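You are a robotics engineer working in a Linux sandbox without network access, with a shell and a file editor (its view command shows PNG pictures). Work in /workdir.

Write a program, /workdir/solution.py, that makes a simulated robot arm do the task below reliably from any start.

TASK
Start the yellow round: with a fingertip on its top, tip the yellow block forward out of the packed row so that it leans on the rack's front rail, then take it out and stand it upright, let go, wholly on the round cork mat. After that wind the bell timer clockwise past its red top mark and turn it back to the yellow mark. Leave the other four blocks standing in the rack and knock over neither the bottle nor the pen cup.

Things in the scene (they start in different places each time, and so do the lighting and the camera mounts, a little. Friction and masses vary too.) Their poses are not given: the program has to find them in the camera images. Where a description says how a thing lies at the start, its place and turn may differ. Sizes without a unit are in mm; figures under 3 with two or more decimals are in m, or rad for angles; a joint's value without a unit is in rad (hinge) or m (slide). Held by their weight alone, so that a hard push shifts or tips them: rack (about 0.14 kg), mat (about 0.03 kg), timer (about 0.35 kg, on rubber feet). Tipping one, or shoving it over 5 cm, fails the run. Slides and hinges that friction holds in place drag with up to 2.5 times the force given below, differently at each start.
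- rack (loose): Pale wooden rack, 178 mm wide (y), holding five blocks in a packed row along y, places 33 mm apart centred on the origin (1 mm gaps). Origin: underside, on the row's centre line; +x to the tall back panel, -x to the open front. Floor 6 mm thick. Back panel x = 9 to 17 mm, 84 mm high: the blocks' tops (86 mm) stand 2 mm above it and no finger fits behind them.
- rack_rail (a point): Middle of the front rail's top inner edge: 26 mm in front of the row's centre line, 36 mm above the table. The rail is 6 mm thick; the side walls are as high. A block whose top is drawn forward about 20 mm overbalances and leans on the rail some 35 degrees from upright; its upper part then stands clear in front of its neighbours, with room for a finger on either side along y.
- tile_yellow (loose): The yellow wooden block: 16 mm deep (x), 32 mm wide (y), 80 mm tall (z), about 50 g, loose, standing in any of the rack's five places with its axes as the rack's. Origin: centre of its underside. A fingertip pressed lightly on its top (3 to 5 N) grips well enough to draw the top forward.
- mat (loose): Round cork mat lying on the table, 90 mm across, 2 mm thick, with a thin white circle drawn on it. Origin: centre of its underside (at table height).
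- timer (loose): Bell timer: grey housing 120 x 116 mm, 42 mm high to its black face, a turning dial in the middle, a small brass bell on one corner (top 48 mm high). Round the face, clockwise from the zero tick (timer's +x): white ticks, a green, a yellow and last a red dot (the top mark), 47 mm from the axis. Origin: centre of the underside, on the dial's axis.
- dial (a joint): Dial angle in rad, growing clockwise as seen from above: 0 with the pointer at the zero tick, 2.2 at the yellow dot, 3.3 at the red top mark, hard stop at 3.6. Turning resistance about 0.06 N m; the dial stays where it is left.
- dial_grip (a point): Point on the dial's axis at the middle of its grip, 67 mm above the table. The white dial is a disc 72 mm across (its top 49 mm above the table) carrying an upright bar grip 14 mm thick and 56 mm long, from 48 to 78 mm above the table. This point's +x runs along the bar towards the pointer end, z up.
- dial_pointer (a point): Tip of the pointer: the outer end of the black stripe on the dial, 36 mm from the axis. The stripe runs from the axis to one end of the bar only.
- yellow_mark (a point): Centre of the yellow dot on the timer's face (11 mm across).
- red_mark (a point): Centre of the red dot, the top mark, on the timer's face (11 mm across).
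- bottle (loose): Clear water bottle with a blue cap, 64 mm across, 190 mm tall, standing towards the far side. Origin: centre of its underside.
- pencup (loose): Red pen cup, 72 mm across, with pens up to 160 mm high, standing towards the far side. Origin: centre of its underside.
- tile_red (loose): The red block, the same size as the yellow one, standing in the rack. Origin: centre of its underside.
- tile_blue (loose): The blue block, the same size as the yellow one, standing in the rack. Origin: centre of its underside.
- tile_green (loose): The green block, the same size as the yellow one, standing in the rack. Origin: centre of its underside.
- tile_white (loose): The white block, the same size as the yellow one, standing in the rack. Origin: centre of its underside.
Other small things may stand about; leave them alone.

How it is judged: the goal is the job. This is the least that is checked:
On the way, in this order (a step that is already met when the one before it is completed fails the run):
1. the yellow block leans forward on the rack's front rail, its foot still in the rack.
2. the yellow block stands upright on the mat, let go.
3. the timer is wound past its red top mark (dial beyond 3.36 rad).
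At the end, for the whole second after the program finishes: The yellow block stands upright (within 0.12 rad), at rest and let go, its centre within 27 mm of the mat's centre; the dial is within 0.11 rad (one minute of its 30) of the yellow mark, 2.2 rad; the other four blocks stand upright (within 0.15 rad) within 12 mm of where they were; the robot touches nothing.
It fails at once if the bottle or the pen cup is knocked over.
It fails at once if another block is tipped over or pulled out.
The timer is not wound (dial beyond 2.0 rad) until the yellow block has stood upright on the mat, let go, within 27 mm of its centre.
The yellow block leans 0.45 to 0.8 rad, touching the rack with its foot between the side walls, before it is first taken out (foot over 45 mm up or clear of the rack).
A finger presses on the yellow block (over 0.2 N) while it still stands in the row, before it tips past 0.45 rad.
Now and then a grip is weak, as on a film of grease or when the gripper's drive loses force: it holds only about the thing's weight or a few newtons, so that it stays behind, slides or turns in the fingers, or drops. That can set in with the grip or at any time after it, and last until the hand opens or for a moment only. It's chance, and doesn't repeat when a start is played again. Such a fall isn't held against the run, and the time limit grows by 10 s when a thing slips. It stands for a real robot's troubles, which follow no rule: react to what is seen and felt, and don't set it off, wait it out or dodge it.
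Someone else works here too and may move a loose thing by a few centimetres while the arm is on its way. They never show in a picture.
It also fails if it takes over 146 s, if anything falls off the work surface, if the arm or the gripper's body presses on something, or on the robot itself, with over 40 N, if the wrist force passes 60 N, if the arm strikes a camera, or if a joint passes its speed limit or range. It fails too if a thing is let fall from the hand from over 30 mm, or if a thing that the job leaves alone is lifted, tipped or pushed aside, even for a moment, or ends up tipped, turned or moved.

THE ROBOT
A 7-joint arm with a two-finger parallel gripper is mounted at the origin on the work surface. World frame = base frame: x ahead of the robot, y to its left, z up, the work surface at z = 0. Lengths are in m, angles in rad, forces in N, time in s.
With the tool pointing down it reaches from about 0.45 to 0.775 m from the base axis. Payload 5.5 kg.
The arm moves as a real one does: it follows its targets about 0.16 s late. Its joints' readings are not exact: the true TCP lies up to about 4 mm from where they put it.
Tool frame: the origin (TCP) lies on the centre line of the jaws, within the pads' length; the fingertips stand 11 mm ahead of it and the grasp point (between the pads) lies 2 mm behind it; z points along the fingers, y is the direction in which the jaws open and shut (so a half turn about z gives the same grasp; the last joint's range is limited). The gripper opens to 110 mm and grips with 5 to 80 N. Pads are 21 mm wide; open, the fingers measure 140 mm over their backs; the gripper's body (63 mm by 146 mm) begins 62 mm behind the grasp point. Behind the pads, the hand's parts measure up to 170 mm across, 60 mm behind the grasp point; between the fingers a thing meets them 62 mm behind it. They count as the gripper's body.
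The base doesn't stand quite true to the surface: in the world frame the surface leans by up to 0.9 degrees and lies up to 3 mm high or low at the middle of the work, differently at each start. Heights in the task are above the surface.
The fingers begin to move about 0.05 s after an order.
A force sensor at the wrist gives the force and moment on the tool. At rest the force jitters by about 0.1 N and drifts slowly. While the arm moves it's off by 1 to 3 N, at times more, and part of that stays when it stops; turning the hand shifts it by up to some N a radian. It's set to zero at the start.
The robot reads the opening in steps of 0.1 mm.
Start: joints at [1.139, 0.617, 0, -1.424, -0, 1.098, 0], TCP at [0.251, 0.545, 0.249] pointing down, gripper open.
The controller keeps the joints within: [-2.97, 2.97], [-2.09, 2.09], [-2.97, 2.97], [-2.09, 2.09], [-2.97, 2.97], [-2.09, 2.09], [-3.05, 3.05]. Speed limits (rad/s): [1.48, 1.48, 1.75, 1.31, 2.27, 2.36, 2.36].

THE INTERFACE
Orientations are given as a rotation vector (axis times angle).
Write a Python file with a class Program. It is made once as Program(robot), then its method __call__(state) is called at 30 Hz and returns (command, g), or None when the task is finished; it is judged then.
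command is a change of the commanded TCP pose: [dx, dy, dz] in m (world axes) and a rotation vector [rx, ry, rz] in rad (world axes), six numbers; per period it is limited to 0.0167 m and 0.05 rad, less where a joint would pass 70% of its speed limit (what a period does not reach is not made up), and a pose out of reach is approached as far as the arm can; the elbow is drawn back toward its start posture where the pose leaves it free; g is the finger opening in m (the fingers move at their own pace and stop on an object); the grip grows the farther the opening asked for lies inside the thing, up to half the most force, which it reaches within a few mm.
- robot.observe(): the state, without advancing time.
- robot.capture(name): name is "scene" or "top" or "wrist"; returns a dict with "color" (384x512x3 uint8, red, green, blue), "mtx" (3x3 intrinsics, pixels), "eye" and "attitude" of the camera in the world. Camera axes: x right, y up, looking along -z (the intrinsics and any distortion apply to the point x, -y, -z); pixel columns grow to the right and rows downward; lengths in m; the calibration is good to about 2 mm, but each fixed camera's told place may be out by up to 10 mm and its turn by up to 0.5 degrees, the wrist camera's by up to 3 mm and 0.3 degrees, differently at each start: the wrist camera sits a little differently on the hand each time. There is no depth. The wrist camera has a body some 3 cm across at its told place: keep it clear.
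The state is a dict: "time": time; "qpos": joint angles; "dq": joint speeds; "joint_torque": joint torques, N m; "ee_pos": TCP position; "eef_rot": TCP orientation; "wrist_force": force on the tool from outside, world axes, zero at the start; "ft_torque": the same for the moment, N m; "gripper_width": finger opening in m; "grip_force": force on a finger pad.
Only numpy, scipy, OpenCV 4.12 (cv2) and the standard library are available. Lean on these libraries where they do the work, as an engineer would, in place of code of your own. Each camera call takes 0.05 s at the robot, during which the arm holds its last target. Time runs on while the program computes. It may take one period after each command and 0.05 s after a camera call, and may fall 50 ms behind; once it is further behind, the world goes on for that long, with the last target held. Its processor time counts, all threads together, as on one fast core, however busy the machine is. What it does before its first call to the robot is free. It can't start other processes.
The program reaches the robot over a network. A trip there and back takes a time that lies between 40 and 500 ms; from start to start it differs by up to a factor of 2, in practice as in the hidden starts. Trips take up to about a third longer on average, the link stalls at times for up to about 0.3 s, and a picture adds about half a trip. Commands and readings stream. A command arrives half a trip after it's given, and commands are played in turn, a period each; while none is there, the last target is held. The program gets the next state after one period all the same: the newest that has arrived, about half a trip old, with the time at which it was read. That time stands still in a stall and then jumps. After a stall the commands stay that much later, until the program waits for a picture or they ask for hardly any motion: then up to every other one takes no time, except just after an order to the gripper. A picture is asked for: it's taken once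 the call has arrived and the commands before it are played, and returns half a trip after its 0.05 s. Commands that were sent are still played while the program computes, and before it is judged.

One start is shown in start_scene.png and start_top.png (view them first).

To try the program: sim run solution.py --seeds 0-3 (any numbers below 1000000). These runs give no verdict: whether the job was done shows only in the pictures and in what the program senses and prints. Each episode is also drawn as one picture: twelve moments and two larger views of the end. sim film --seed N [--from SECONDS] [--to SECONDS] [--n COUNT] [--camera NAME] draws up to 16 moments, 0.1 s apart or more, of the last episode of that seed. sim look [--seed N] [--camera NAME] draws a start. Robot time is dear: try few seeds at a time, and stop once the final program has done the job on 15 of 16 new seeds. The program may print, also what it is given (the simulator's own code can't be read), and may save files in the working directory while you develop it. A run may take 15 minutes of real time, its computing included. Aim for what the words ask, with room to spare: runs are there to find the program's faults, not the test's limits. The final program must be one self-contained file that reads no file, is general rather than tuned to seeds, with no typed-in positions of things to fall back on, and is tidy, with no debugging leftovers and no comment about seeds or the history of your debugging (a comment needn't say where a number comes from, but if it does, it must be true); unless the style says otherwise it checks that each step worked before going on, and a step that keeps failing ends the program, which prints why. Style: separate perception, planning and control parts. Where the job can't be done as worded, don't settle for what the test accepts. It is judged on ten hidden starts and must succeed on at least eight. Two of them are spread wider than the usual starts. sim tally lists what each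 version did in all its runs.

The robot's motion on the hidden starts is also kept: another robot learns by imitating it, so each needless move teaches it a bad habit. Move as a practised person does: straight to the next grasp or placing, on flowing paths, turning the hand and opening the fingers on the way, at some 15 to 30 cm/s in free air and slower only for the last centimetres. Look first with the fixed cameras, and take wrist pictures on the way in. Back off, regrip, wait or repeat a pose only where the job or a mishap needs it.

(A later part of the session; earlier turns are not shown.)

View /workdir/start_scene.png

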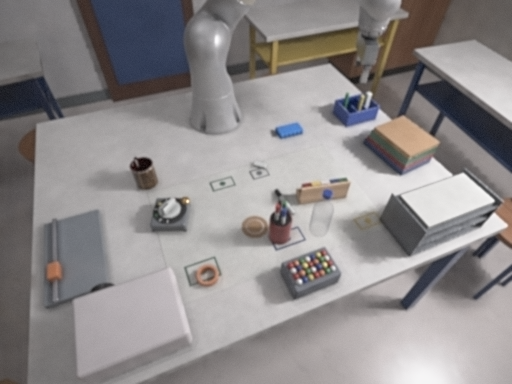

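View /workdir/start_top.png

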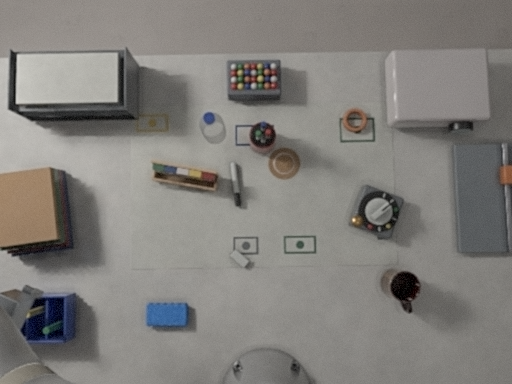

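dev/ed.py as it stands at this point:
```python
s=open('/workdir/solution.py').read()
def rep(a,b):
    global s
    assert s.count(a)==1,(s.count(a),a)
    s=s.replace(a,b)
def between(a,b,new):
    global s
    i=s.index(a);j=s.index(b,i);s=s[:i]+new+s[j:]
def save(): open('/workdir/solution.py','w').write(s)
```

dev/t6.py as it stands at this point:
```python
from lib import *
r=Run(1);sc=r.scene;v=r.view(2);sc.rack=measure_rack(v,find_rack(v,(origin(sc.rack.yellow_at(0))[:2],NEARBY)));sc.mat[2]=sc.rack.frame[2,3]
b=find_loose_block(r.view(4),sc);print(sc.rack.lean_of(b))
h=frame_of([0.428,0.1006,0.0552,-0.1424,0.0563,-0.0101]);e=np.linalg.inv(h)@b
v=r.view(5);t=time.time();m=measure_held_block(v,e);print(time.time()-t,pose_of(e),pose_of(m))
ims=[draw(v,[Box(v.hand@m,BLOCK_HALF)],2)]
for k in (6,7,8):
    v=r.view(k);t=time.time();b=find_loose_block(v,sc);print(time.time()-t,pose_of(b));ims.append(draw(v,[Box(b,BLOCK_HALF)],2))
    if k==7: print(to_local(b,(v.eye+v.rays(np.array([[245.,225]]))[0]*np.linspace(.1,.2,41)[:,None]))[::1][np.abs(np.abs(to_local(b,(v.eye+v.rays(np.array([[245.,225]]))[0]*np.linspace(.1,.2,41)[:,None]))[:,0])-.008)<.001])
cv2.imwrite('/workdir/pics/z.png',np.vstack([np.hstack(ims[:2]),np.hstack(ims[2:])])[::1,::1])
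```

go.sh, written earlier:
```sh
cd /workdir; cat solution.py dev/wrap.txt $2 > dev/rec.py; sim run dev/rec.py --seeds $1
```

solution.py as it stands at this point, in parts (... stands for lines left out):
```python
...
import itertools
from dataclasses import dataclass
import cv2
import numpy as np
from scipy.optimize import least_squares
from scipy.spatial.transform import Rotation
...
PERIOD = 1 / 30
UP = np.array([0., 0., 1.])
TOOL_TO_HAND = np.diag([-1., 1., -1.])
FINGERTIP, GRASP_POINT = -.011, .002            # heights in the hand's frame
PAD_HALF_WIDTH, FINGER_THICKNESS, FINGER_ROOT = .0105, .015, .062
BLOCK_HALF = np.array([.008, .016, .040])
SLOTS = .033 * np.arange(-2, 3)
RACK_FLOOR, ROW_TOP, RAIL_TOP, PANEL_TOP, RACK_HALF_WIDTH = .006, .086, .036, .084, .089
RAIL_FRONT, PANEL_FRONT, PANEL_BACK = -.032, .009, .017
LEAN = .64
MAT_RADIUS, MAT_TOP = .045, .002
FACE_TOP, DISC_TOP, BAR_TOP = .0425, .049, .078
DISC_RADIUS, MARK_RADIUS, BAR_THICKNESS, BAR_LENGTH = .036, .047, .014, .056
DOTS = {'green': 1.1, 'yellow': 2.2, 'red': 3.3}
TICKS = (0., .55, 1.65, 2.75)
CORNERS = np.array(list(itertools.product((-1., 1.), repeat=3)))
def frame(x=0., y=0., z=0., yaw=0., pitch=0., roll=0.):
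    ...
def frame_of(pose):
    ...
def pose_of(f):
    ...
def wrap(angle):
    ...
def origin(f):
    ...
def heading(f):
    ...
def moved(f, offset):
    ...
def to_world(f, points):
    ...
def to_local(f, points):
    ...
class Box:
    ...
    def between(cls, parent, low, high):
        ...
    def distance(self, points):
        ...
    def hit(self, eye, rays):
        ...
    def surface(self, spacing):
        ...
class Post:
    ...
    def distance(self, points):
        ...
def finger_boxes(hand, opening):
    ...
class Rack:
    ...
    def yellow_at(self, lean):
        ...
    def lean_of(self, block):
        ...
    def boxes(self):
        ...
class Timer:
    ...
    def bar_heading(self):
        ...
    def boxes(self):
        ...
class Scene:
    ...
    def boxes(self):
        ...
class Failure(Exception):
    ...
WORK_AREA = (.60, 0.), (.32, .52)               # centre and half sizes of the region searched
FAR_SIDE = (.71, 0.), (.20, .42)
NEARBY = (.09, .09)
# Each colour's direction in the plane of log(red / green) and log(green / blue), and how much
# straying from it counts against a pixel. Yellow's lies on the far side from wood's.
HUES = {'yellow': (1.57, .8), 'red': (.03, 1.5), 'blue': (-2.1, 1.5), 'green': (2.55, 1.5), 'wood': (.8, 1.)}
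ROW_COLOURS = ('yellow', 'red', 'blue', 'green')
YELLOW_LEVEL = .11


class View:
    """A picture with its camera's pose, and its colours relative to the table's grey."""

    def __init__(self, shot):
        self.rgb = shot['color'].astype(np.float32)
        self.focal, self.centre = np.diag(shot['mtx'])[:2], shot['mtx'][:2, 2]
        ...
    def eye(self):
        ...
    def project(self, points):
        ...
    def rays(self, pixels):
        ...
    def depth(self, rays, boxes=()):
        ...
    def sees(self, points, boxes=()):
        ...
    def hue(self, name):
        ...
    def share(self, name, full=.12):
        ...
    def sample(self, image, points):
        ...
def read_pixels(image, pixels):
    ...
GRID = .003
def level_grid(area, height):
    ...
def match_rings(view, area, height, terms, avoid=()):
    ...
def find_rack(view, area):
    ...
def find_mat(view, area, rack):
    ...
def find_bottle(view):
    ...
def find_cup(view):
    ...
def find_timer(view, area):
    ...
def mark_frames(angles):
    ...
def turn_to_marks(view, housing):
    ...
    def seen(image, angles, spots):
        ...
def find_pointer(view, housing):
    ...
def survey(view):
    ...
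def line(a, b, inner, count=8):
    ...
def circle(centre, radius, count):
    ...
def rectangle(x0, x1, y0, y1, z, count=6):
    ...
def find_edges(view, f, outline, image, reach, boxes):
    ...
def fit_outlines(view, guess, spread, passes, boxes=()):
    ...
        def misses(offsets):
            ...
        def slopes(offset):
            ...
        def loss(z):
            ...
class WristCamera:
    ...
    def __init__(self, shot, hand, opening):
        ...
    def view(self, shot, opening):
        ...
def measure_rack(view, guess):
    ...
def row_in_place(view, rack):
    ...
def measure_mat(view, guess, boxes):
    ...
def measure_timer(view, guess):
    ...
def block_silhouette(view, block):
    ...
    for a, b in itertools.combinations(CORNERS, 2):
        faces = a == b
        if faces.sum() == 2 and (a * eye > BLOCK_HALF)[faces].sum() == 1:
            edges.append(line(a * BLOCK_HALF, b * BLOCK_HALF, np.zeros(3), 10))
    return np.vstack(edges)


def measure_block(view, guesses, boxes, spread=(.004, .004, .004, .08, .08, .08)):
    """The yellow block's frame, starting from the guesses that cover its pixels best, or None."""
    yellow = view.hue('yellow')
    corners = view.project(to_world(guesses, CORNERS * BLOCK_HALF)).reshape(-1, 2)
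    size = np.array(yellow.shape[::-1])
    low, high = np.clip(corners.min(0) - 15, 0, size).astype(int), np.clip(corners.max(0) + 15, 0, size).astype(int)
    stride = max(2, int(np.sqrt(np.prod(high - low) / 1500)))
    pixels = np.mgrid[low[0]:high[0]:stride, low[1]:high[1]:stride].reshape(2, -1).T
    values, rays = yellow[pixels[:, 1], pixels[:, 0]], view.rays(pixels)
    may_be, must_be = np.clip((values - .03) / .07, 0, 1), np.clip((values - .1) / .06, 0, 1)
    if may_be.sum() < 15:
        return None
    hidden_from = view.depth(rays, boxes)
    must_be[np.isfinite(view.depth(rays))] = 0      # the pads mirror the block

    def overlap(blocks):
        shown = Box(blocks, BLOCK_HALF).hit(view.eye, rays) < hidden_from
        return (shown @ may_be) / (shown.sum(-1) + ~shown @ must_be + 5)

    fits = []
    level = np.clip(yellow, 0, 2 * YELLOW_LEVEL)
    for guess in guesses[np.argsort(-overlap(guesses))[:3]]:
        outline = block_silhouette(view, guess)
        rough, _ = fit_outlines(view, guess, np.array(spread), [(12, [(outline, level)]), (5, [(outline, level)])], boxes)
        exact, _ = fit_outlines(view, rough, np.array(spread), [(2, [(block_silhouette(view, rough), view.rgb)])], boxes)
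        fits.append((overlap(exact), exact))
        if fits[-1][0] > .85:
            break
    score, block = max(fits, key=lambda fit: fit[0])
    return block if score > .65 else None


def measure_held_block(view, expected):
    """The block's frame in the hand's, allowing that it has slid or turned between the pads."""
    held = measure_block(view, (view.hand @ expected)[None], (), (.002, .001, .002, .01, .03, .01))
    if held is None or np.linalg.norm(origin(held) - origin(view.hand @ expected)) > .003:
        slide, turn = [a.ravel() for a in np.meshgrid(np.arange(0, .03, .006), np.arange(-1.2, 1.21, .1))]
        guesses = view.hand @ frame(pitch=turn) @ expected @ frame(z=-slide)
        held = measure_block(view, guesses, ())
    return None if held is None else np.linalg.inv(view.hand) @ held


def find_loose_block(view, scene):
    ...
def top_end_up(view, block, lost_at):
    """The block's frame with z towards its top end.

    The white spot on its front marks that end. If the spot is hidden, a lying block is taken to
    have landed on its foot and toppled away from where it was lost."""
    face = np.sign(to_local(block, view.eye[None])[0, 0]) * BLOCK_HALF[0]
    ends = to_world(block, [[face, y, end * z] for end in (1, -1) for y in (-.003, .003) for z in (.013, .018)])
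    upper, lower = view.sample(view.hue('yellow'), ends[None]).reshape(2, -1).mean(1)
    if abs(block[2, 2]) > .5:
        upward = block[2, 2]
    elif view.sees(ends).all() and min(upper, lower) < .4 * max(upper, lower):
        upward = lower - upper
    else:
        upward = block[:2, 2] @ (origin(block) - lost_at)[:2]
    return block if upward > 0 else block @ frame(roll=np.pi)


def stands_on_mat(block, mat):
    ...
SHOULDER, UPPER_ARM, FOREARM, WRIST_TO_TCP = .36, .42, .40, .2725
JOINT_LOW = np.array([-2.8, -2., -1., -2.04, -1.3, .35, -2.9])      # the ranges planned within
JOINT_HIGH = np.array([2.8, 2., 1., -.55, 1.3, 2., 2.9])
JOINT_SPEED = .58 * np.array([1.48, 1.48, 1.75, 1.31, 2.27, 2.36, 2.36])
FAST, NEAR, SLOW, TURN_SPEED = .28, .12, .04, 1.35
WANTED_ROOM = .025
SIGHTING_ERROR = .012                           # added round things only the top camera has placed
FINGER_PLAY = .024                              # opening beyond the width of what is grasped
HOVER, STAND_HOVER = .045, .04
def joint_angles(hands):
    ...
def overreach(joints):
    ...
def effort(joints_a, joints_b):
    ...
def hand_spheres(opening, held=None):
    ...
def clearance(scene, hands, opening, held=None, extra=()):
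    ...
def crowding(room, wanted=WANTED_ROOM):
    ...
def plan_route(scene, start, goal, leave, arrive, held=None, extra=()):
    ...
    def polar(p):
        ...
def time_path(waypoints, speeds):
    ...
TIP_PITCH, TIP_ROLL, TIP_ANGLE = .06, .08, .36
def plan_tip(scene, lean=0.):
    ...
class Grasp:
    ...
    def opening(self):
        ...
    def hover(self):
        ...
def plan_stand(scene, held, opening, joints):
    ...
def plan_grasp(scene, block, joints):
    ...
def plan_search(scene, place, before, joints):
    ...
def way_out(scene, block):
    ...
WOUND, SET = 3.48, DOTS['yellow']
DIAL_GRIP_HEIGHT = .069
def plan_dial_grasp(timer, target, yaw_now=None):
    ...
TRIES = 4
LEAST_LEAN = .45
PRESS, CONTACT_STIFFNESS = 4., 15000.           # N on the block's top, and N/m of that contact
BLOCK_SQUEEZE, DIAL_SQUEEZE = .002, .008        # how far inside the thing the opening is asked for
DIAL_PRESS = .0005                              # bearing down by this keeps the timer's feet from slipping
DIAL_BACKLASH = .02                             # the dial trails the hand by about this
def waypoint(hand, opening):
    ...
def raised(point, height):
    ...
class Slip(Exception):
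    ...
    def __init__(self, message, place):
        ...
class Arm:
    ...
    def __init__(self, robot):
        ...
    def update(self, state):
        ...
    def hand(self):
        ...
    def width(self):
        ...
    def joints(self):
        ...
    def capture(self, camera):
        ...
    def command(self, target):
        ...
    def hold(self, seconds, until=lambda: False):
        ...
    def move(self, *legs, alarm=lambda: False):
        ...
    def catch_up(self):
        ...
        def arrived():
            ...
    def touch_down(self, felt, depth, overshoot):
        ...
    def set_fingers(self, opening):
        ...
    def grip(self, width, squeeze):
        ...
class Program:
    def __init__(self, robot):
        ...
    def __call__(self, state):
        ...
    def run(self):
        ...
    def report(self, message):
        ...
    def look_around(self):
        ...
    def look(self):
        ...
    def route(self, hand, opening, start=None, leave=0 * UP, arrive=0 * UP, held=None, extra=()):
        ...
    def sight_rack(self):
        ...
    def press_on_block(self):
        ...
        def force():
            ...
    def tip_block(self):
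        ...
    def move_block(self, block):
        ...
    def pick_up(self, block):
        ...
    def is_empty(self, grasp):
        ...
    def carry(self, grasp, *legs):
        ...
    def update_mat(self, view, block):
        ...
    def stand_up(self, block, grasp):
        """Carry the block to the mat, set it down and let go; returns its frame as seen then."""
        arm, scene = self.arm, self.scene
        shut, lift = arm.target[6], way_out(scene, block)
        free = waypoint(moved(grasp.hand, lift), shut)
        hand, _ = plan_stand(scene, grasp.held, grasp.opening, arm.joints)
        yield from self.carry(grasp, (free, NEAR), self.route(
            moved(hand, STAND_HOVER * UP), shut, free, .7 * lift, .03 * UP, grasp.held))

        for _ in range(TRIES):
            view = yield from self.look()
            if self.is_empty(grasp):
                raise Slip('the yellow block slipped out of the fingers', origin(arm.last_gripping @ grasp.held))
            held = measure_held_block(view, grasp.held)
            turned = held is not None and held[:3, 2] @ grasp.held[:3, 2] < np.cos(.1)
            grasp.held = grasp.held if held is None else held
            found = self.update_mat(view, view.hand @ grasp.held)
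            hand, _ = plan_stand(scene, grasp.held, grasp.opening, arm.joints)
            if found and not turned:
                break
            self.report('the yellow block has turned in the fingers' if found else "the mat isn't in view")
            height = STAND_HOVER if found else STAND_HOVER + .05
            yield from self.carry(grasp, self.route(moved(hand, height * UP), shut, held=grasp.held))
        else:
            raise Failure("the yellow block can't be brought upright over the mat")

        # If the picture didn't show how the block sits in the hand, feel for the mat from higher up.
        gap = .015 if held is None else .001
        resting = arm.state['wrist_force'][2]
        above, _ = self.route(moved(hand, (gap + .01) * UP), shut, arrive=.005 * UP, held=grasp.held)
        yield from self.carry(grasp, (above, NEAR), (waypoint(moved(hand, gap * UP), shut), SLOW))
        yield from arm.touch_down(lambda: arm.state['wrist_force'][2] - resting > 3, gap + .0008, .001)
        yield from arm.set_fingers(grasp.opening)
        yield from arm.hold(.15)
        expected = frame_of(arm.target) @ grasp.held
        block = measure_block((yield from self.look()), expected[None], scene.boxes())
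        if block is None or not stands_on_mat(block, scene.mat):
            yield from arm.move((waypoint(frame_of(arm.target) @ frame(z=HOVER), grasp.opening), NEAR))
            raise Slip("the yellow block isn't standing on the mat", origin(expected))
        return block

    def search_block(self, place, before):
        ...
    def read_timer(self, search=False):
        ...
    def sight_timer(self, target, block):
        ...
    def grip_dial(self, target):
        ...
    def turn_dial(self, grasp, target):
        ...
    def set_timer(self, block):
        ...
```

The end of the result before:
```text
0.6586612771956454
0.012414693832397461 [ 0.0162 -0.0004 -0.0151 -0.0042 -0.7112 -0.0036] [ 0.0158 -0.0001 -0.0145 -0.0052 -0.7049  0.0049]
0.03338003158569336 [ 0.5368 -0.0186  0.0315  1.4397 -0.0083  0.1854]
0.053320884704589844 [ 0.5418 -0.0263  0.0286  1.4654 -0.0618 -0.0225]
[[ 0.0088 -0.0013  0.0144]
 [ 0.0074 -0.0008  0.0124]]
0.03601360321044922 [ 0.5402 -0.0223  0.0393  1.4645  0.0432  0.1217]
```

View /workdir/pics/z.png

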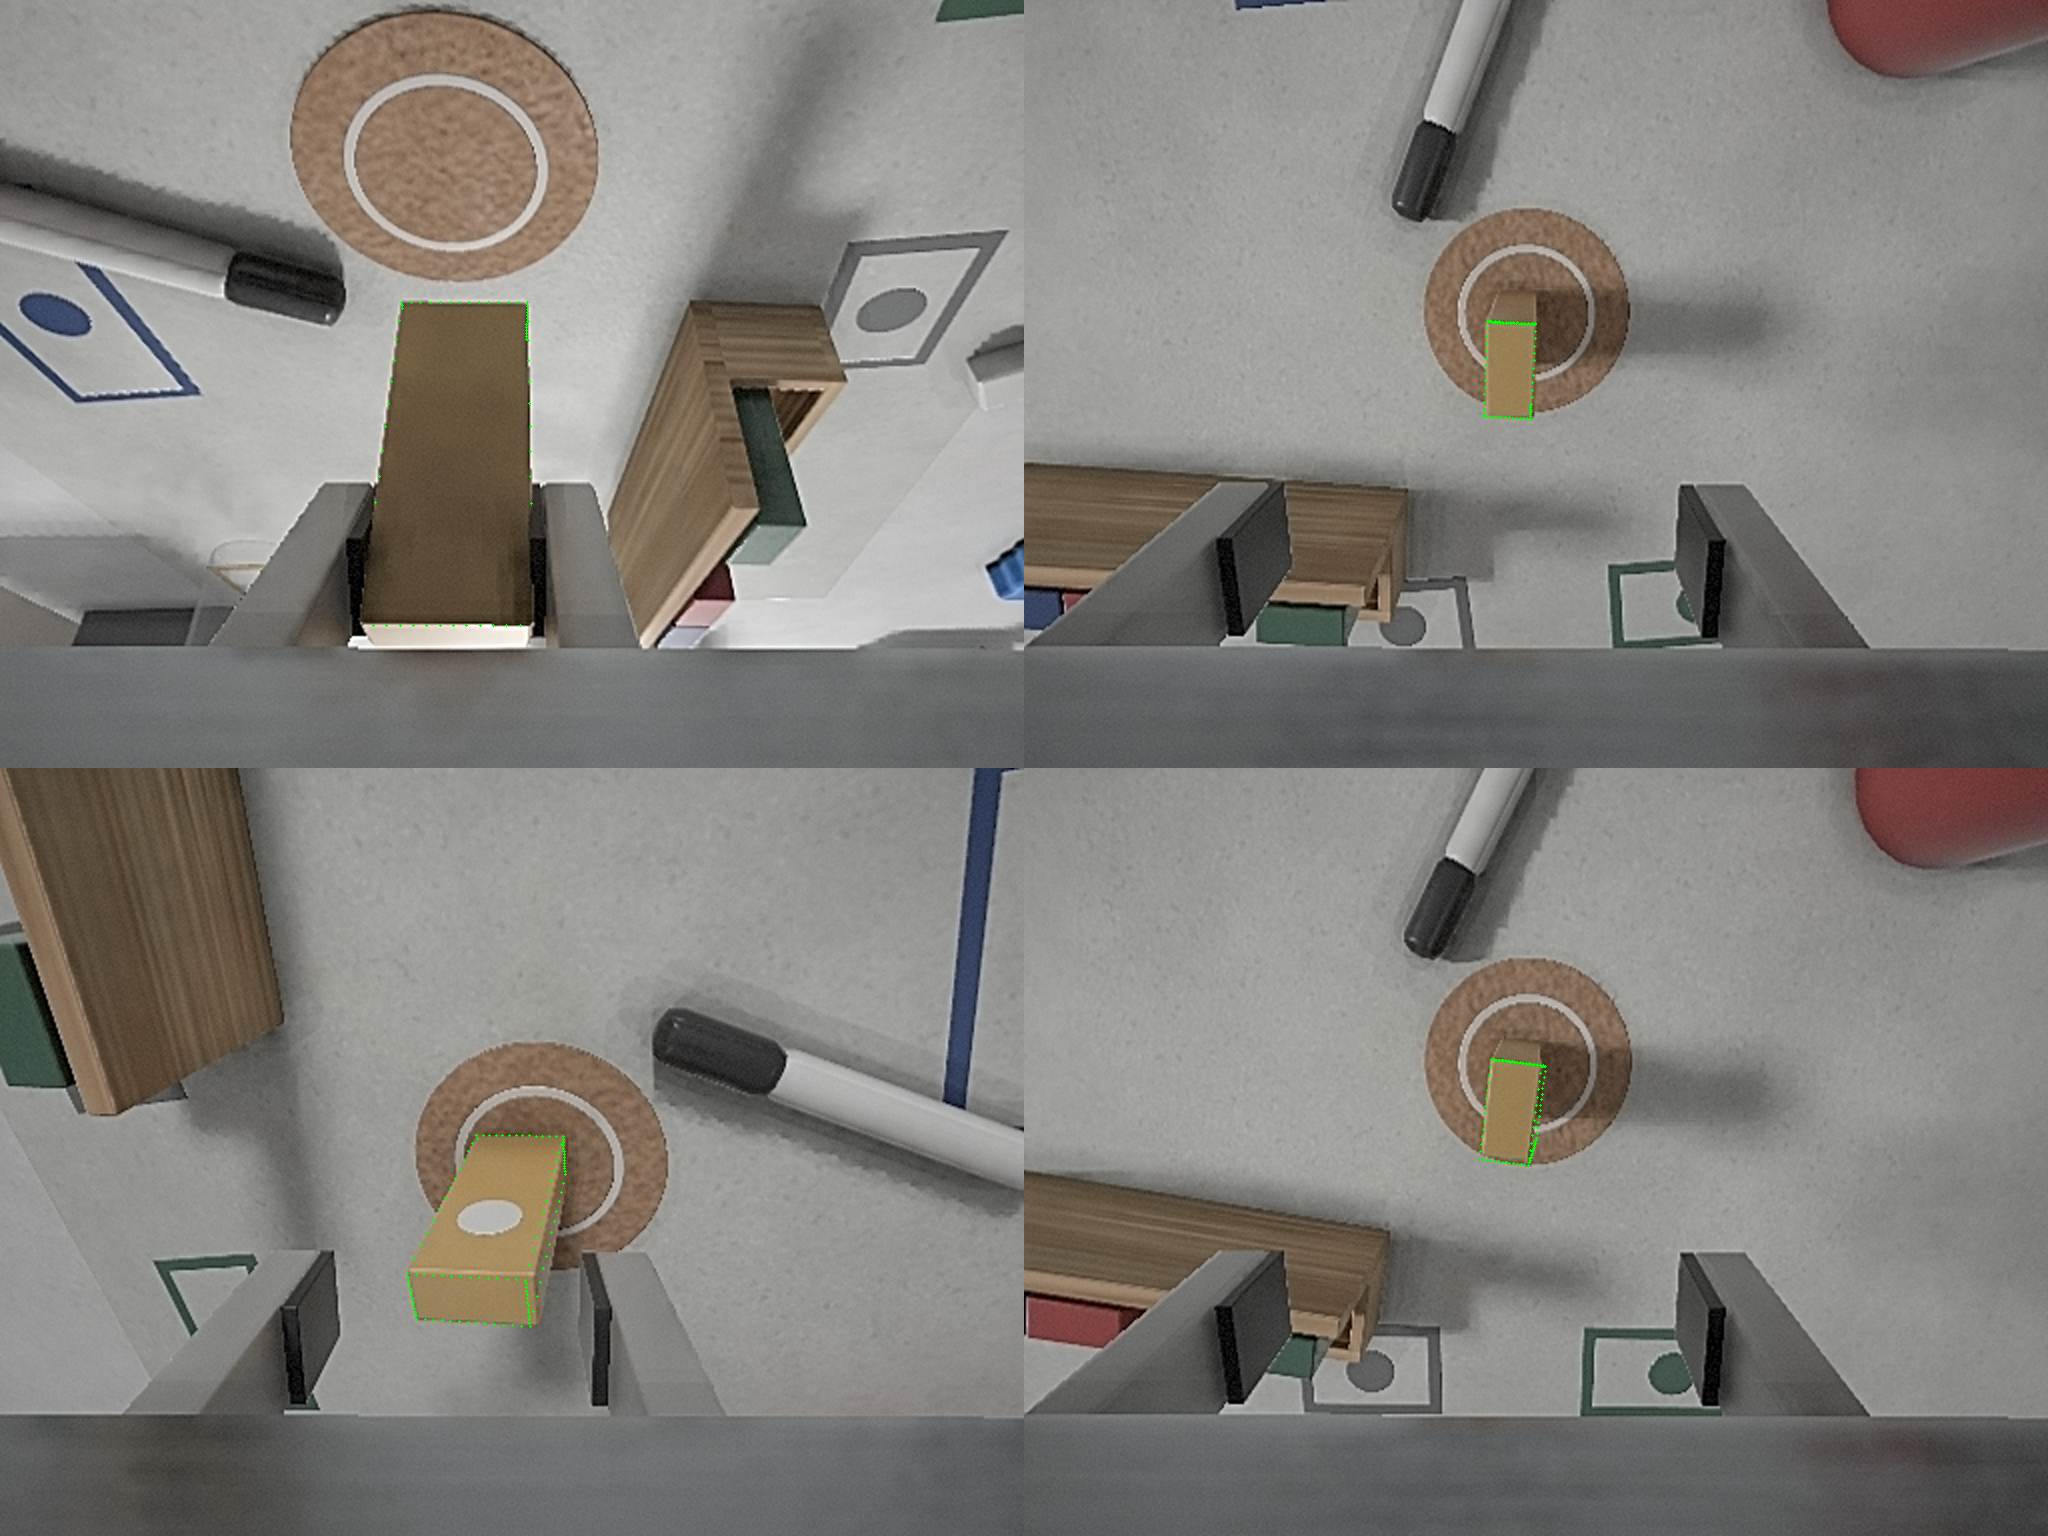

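```bash
cd /workdir/dev; python3 - <<'E'
from ed import *
between("def measure_block(","    yellow = view.hue('yellow')\n    corners",'''def block_spread(block):
    """How far a guess may be off: one that rests on a face can only slide and turn on it."""
    spread = np.array(LOOSE)
    upright = np.abs(block[2, :3]) > .9999
    if upright.any():
        spread[:3][upright], spread[3:][~upright[::-1]] = .0005, .002
    return spread


def measure_block(view, guesses, boxes, spread=None):
    """The yellow block's frame, starting from the guesses that cover its pixels best, or None."""
''')
rep("YELLOW_LEVEL = .11\n","YELLOW_LEVEL = .11\nLOOSE = (.004, .004, .004, .08, .08, .08)\n")
between("        outline = block_silhouette(view, guess)","        fits.append(",'''        play = block_spread(guess) if spread is None else np.array(spread)
        edges = [(block_silhouette(view, guess), level)]
        rough, _ = fit_outlines(view, guess, play, [(12, edges), (5, edges)], boxes)
        edges = [(block_silhouette(view, rough), view.rgb)]
        exact, _ = fit_outlines(view, rough, play, [(3, edges), (2, edges)], boxes)
''')
rep("held = measure_block(view, guesses, ())","held = measure_block(view, guesses, (), LOOSE)")
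rep("expected[None], scene.boxes())","expected[None], scene.boxes(), LOOSE)")
rep("for z in (.013, .018)","for z in (.011, .016)")
save()
E
python3 t6.py; cd ..; sh dev/go.sh 1,5,6,7
```

```text
0.6631339961322564
0.016685962677001953 [ 0.0163 -0.0005 -0.015  -0.0049 -0.7157 -0.0038] [ 0.0158 -0.0001 -0.0144 -0.0066 -0.7061  0.0046]
0.14870166778564453 [ 0.5291 -0.0179  0.0358  1.431   0.0227  0.8094]
0.06080460548400879 [ 0.5452 -0.0212  0.037   1.4769 -0.006   0.0032]
[[ 0.0089 -0.0009  0.0171]
 [ 0.0077 -0.0003  0.015 ]]
0.04149150848388672 [ 0.5445 -0.0207  0.0373  1.459   0.0027 -0.0021]
seed 1: ran (29.86 s, 0.27 s of it while the program computed)
  peaks (forces smoothed over 0.04 s; joint_speed as a share of its limit): {'wrist_N': 21.07, 'joint_speed': 0.58}
  printed:
      rack [ 0.5149  0.1382 -0.0031  0.183   0.0081  0.0031] slot -0.033 height 0.37 grip 3.0
     10.4 s  the yellow block leans 0.65 rad on the rail
      grasp [ 0.486  0.1    0.057  0.181 -0.137 -0.002] force 40.0 0.0318
      mat [ 0.586   0.065  -0.0031] [ 0.5923  0.0501 -0.0034] held change [ 0.0004 -0.0001  0.0003  0.0051  0.0332  0.0089] place [ 0.5902  0.0499  0.0597  0.2289  0.4667 -0.0097  0.056 ] block [0.5941 0.0502 0.038  0.2267 0.0484 0.0074]
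     17.8 s  the yellow block stands 2 mm from the mat's centre
      timer True [ 0.457  -0.202   0.      0.4384] 0.62 -> [ 0.4615 -0.2151 -0.0013  0.4436] 0.63 w 0.0381 q7 -0.31
      timer True [ 0.4615 -0.2151 -0.0013  0.4436] 3.48 -> [ 0.4612 -0.2159 -0.0013  0.4426] 3.496 w 0.0138 q7 2.16
     25.2 s  the timer is wound to 3.50 rad
      timer True [ 0.4612 -0.2159 -0.0013  0.4426] 2.2 -> [ 0.4614 -0.2151 -0.0003  0.4424] 2.203 w 0.0379 q7 1.25
     27.5 s  the dial is at 2.20 rad
     28.2 s  done
    saved run 8 delay 0.64
seed 5: ran (27.65 s, 0.22 s of it while the program computed)
  peaks (forces smoothed over 0.04 s; joint_speed as a share of its limit): {'wrist_N': 13.15, 'joint_speed': 0.54}
  printed:
      rack [ 0.6367  0.236  -0.0017 -0.0838  0.0061  0.0068] slot -0.033 height 0.09 grip 2.4
      9.5 s  the yellow block leans 0.63 rad on the rail
      grasp [ 0.598  0.206  0.057 -0.076 -0.021  0.012] force 40.0 0.0318
      mat [ 0.628  -0.091  -0.0017] [ 0.6299 -0.0903 -0.0041] held change [ 0.0006 -0.0002 -0.0006 -0.0033  0.0221 -0.0024] place [ 0.6297 -0.088   0.0601 -1.4467  0.5779  0.0028  0.056 ] block [ 0.6298 -0.0911  0.0365 -1.451  -0.004   0.001 ]
     16.2 s  the yellow block stands 1 mm from the mat's centre
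      timer True [ 0.574  -0.325   0.      0.1184] 0.3 -> [ 0.5771 -0.3278 -0.0083  0.1642] 0.205 w 0.0381 q7 -0.24
      timer True [ 0.5771 -0.3278 -0.0083  0.1642] 3.48 -> [ 0.5769 -0.328  -0.0083  0.1597] 3.488 w 0.0138 q7 2.56
     23.3 s  the timer is wound to 3.49 rad
      timer True [ 0.5769 -0.328  -0.0083  0.1597] 2.2 -> [ 0.5773 -0.3273 -0.0073  0.1632] 2.214 w 0.0379 q7 1.5
     25.4 s  the dial is at 2.21 rad
     26.1 s  done
    saved run 5 delay 0.54
seed 6: ran (28.09 s, 0.22 s of it while the program computed)
  peaks (forces smoothed over 0.04 s; joint_speed as a share of its limit): {'wrist_N': 17.9, 'joint_speed': 0.56}
  printed:
      rack [ 0.6029  0.2447 -0.0014 -0.0468  0.0036 -0.0014] slot -0.066 height 0.19 grip 2.5
     10.2 s  the yellow block leans 0.60 rad on the rail
      grasp [ 0.563  0.181  0.058 -0.043  0.007  0.005] force 21.3 0.0319
      mat [ 0.499  -0.034  -0.0014] [ 0.4996 -0.0295  0.0008] held change [ 0.0019 -0.0002  0.0003  0.0019 -0.0166 -0.0035] place [ 0.4969 -0.029   0.0641 -0.1511  0.6166  0.0042  0.056 ] block [ 0.5004 -0.03    0.0417 -0.1577  0.0147  0.0051]
     16.9 s  the yellow block stands 1 mm from the mat's centre
      timer True [ 0.562  -0.16    0.      0.5184] 0.74 -> [ 0.5628 -0.1533 -0.001   0.4931] 0.776 w 0.0381 q7 -0.07
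      timer True [ 0.5628 -0.1533 -0.001   0.4931] 3.48 -> [ 0.5622 -0.1538 -0.0008  0.4929] 3.497 w 0.0138 q7 2.39
     23.5 s  the timer is wound to 3.50 rad
      timer True [ 0.5622 -0.1538 -0.0008  0.4929] 2.2 -> [ 0.5626 -0.1533  0.      0.4954] 2.212 w 0.0379 q7 1.4
     25.7 s  the dial is at 2.21 rad
     26.4 s  done
    saved run 6 delay 0.61
seed 7: ran (30.82 s, 0.41 s of it while the program computed)
  peaks (forces smoothed over 0.04 s; joint_speed as a share of its limit): {'wrist_N': 18.3, 'joint_speed': 0.51}
  printed:
      rack [ 0.5993  0.2763  0.0011 -0.1044 -0.002   0.0034] slot 0.066 height 0.91 grip 2.0
      9.0 s  the yellow block leans 0.79 rad on the rail
      grasp [ 0.57   0.346  0.061 -0.113 -0.094  0.017] force 40.0 0.0318
     14.2 s  the yellow block has turned in the fingers
      mat [ 0.55   -0.091   0.0011] [ 0.5464 -0.0876 -0.0017] held change [-0.0041 -0.     -0.0003 -6.2555  0.1568  0.005 ] place [ 0.5466 -0.0868  0.0625 -1.7393  0.5431 -0.0008  0.056 ] block [ 0.5462 -0.0886  0.04   -1.7217 -0.001   0.0035]
     18.2 s  the yellow block stands 1 mm from the mat's centre
      timer True [ 0.46   -0.286   0.     -0.9016] 0.24 -> [ 0.4577 -0.2814 -0.0044 -0.8935] 0.191 w 0.08 q7 -0.78
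      timer True [ 0.4577 -0.2814 -0.0044 -0.8935] 3.48 -> [ 0.4578 -0.2812 -0.0046 -0.905 ] 3.496 w 0.0557 q7 1.87
     26.2 s  the timer is wound to 3.50 rad
      timer True [ 0.4578 -0.2812 -0.0046 -0.905 ] 2.2 -> [ 0.4582 -0.2806 -0.0049 -0.9005] 2.177 w 0.08 q7 0.93
     28.4 s  the dial is at 2.18 rad
     29.1 s  done
    saved run 7 delay 0.61
seed 1 drawn, picture: /workdir/pics/film_12_1.png
seed 5 drawn, picture: /workdir/pics/film_12_5.png
seed 6 drawn, picture: /workdir/pics/film_12_6.png
seed 7 drawn, picture: /workdir/pics/film_12_7.png
4 run
```

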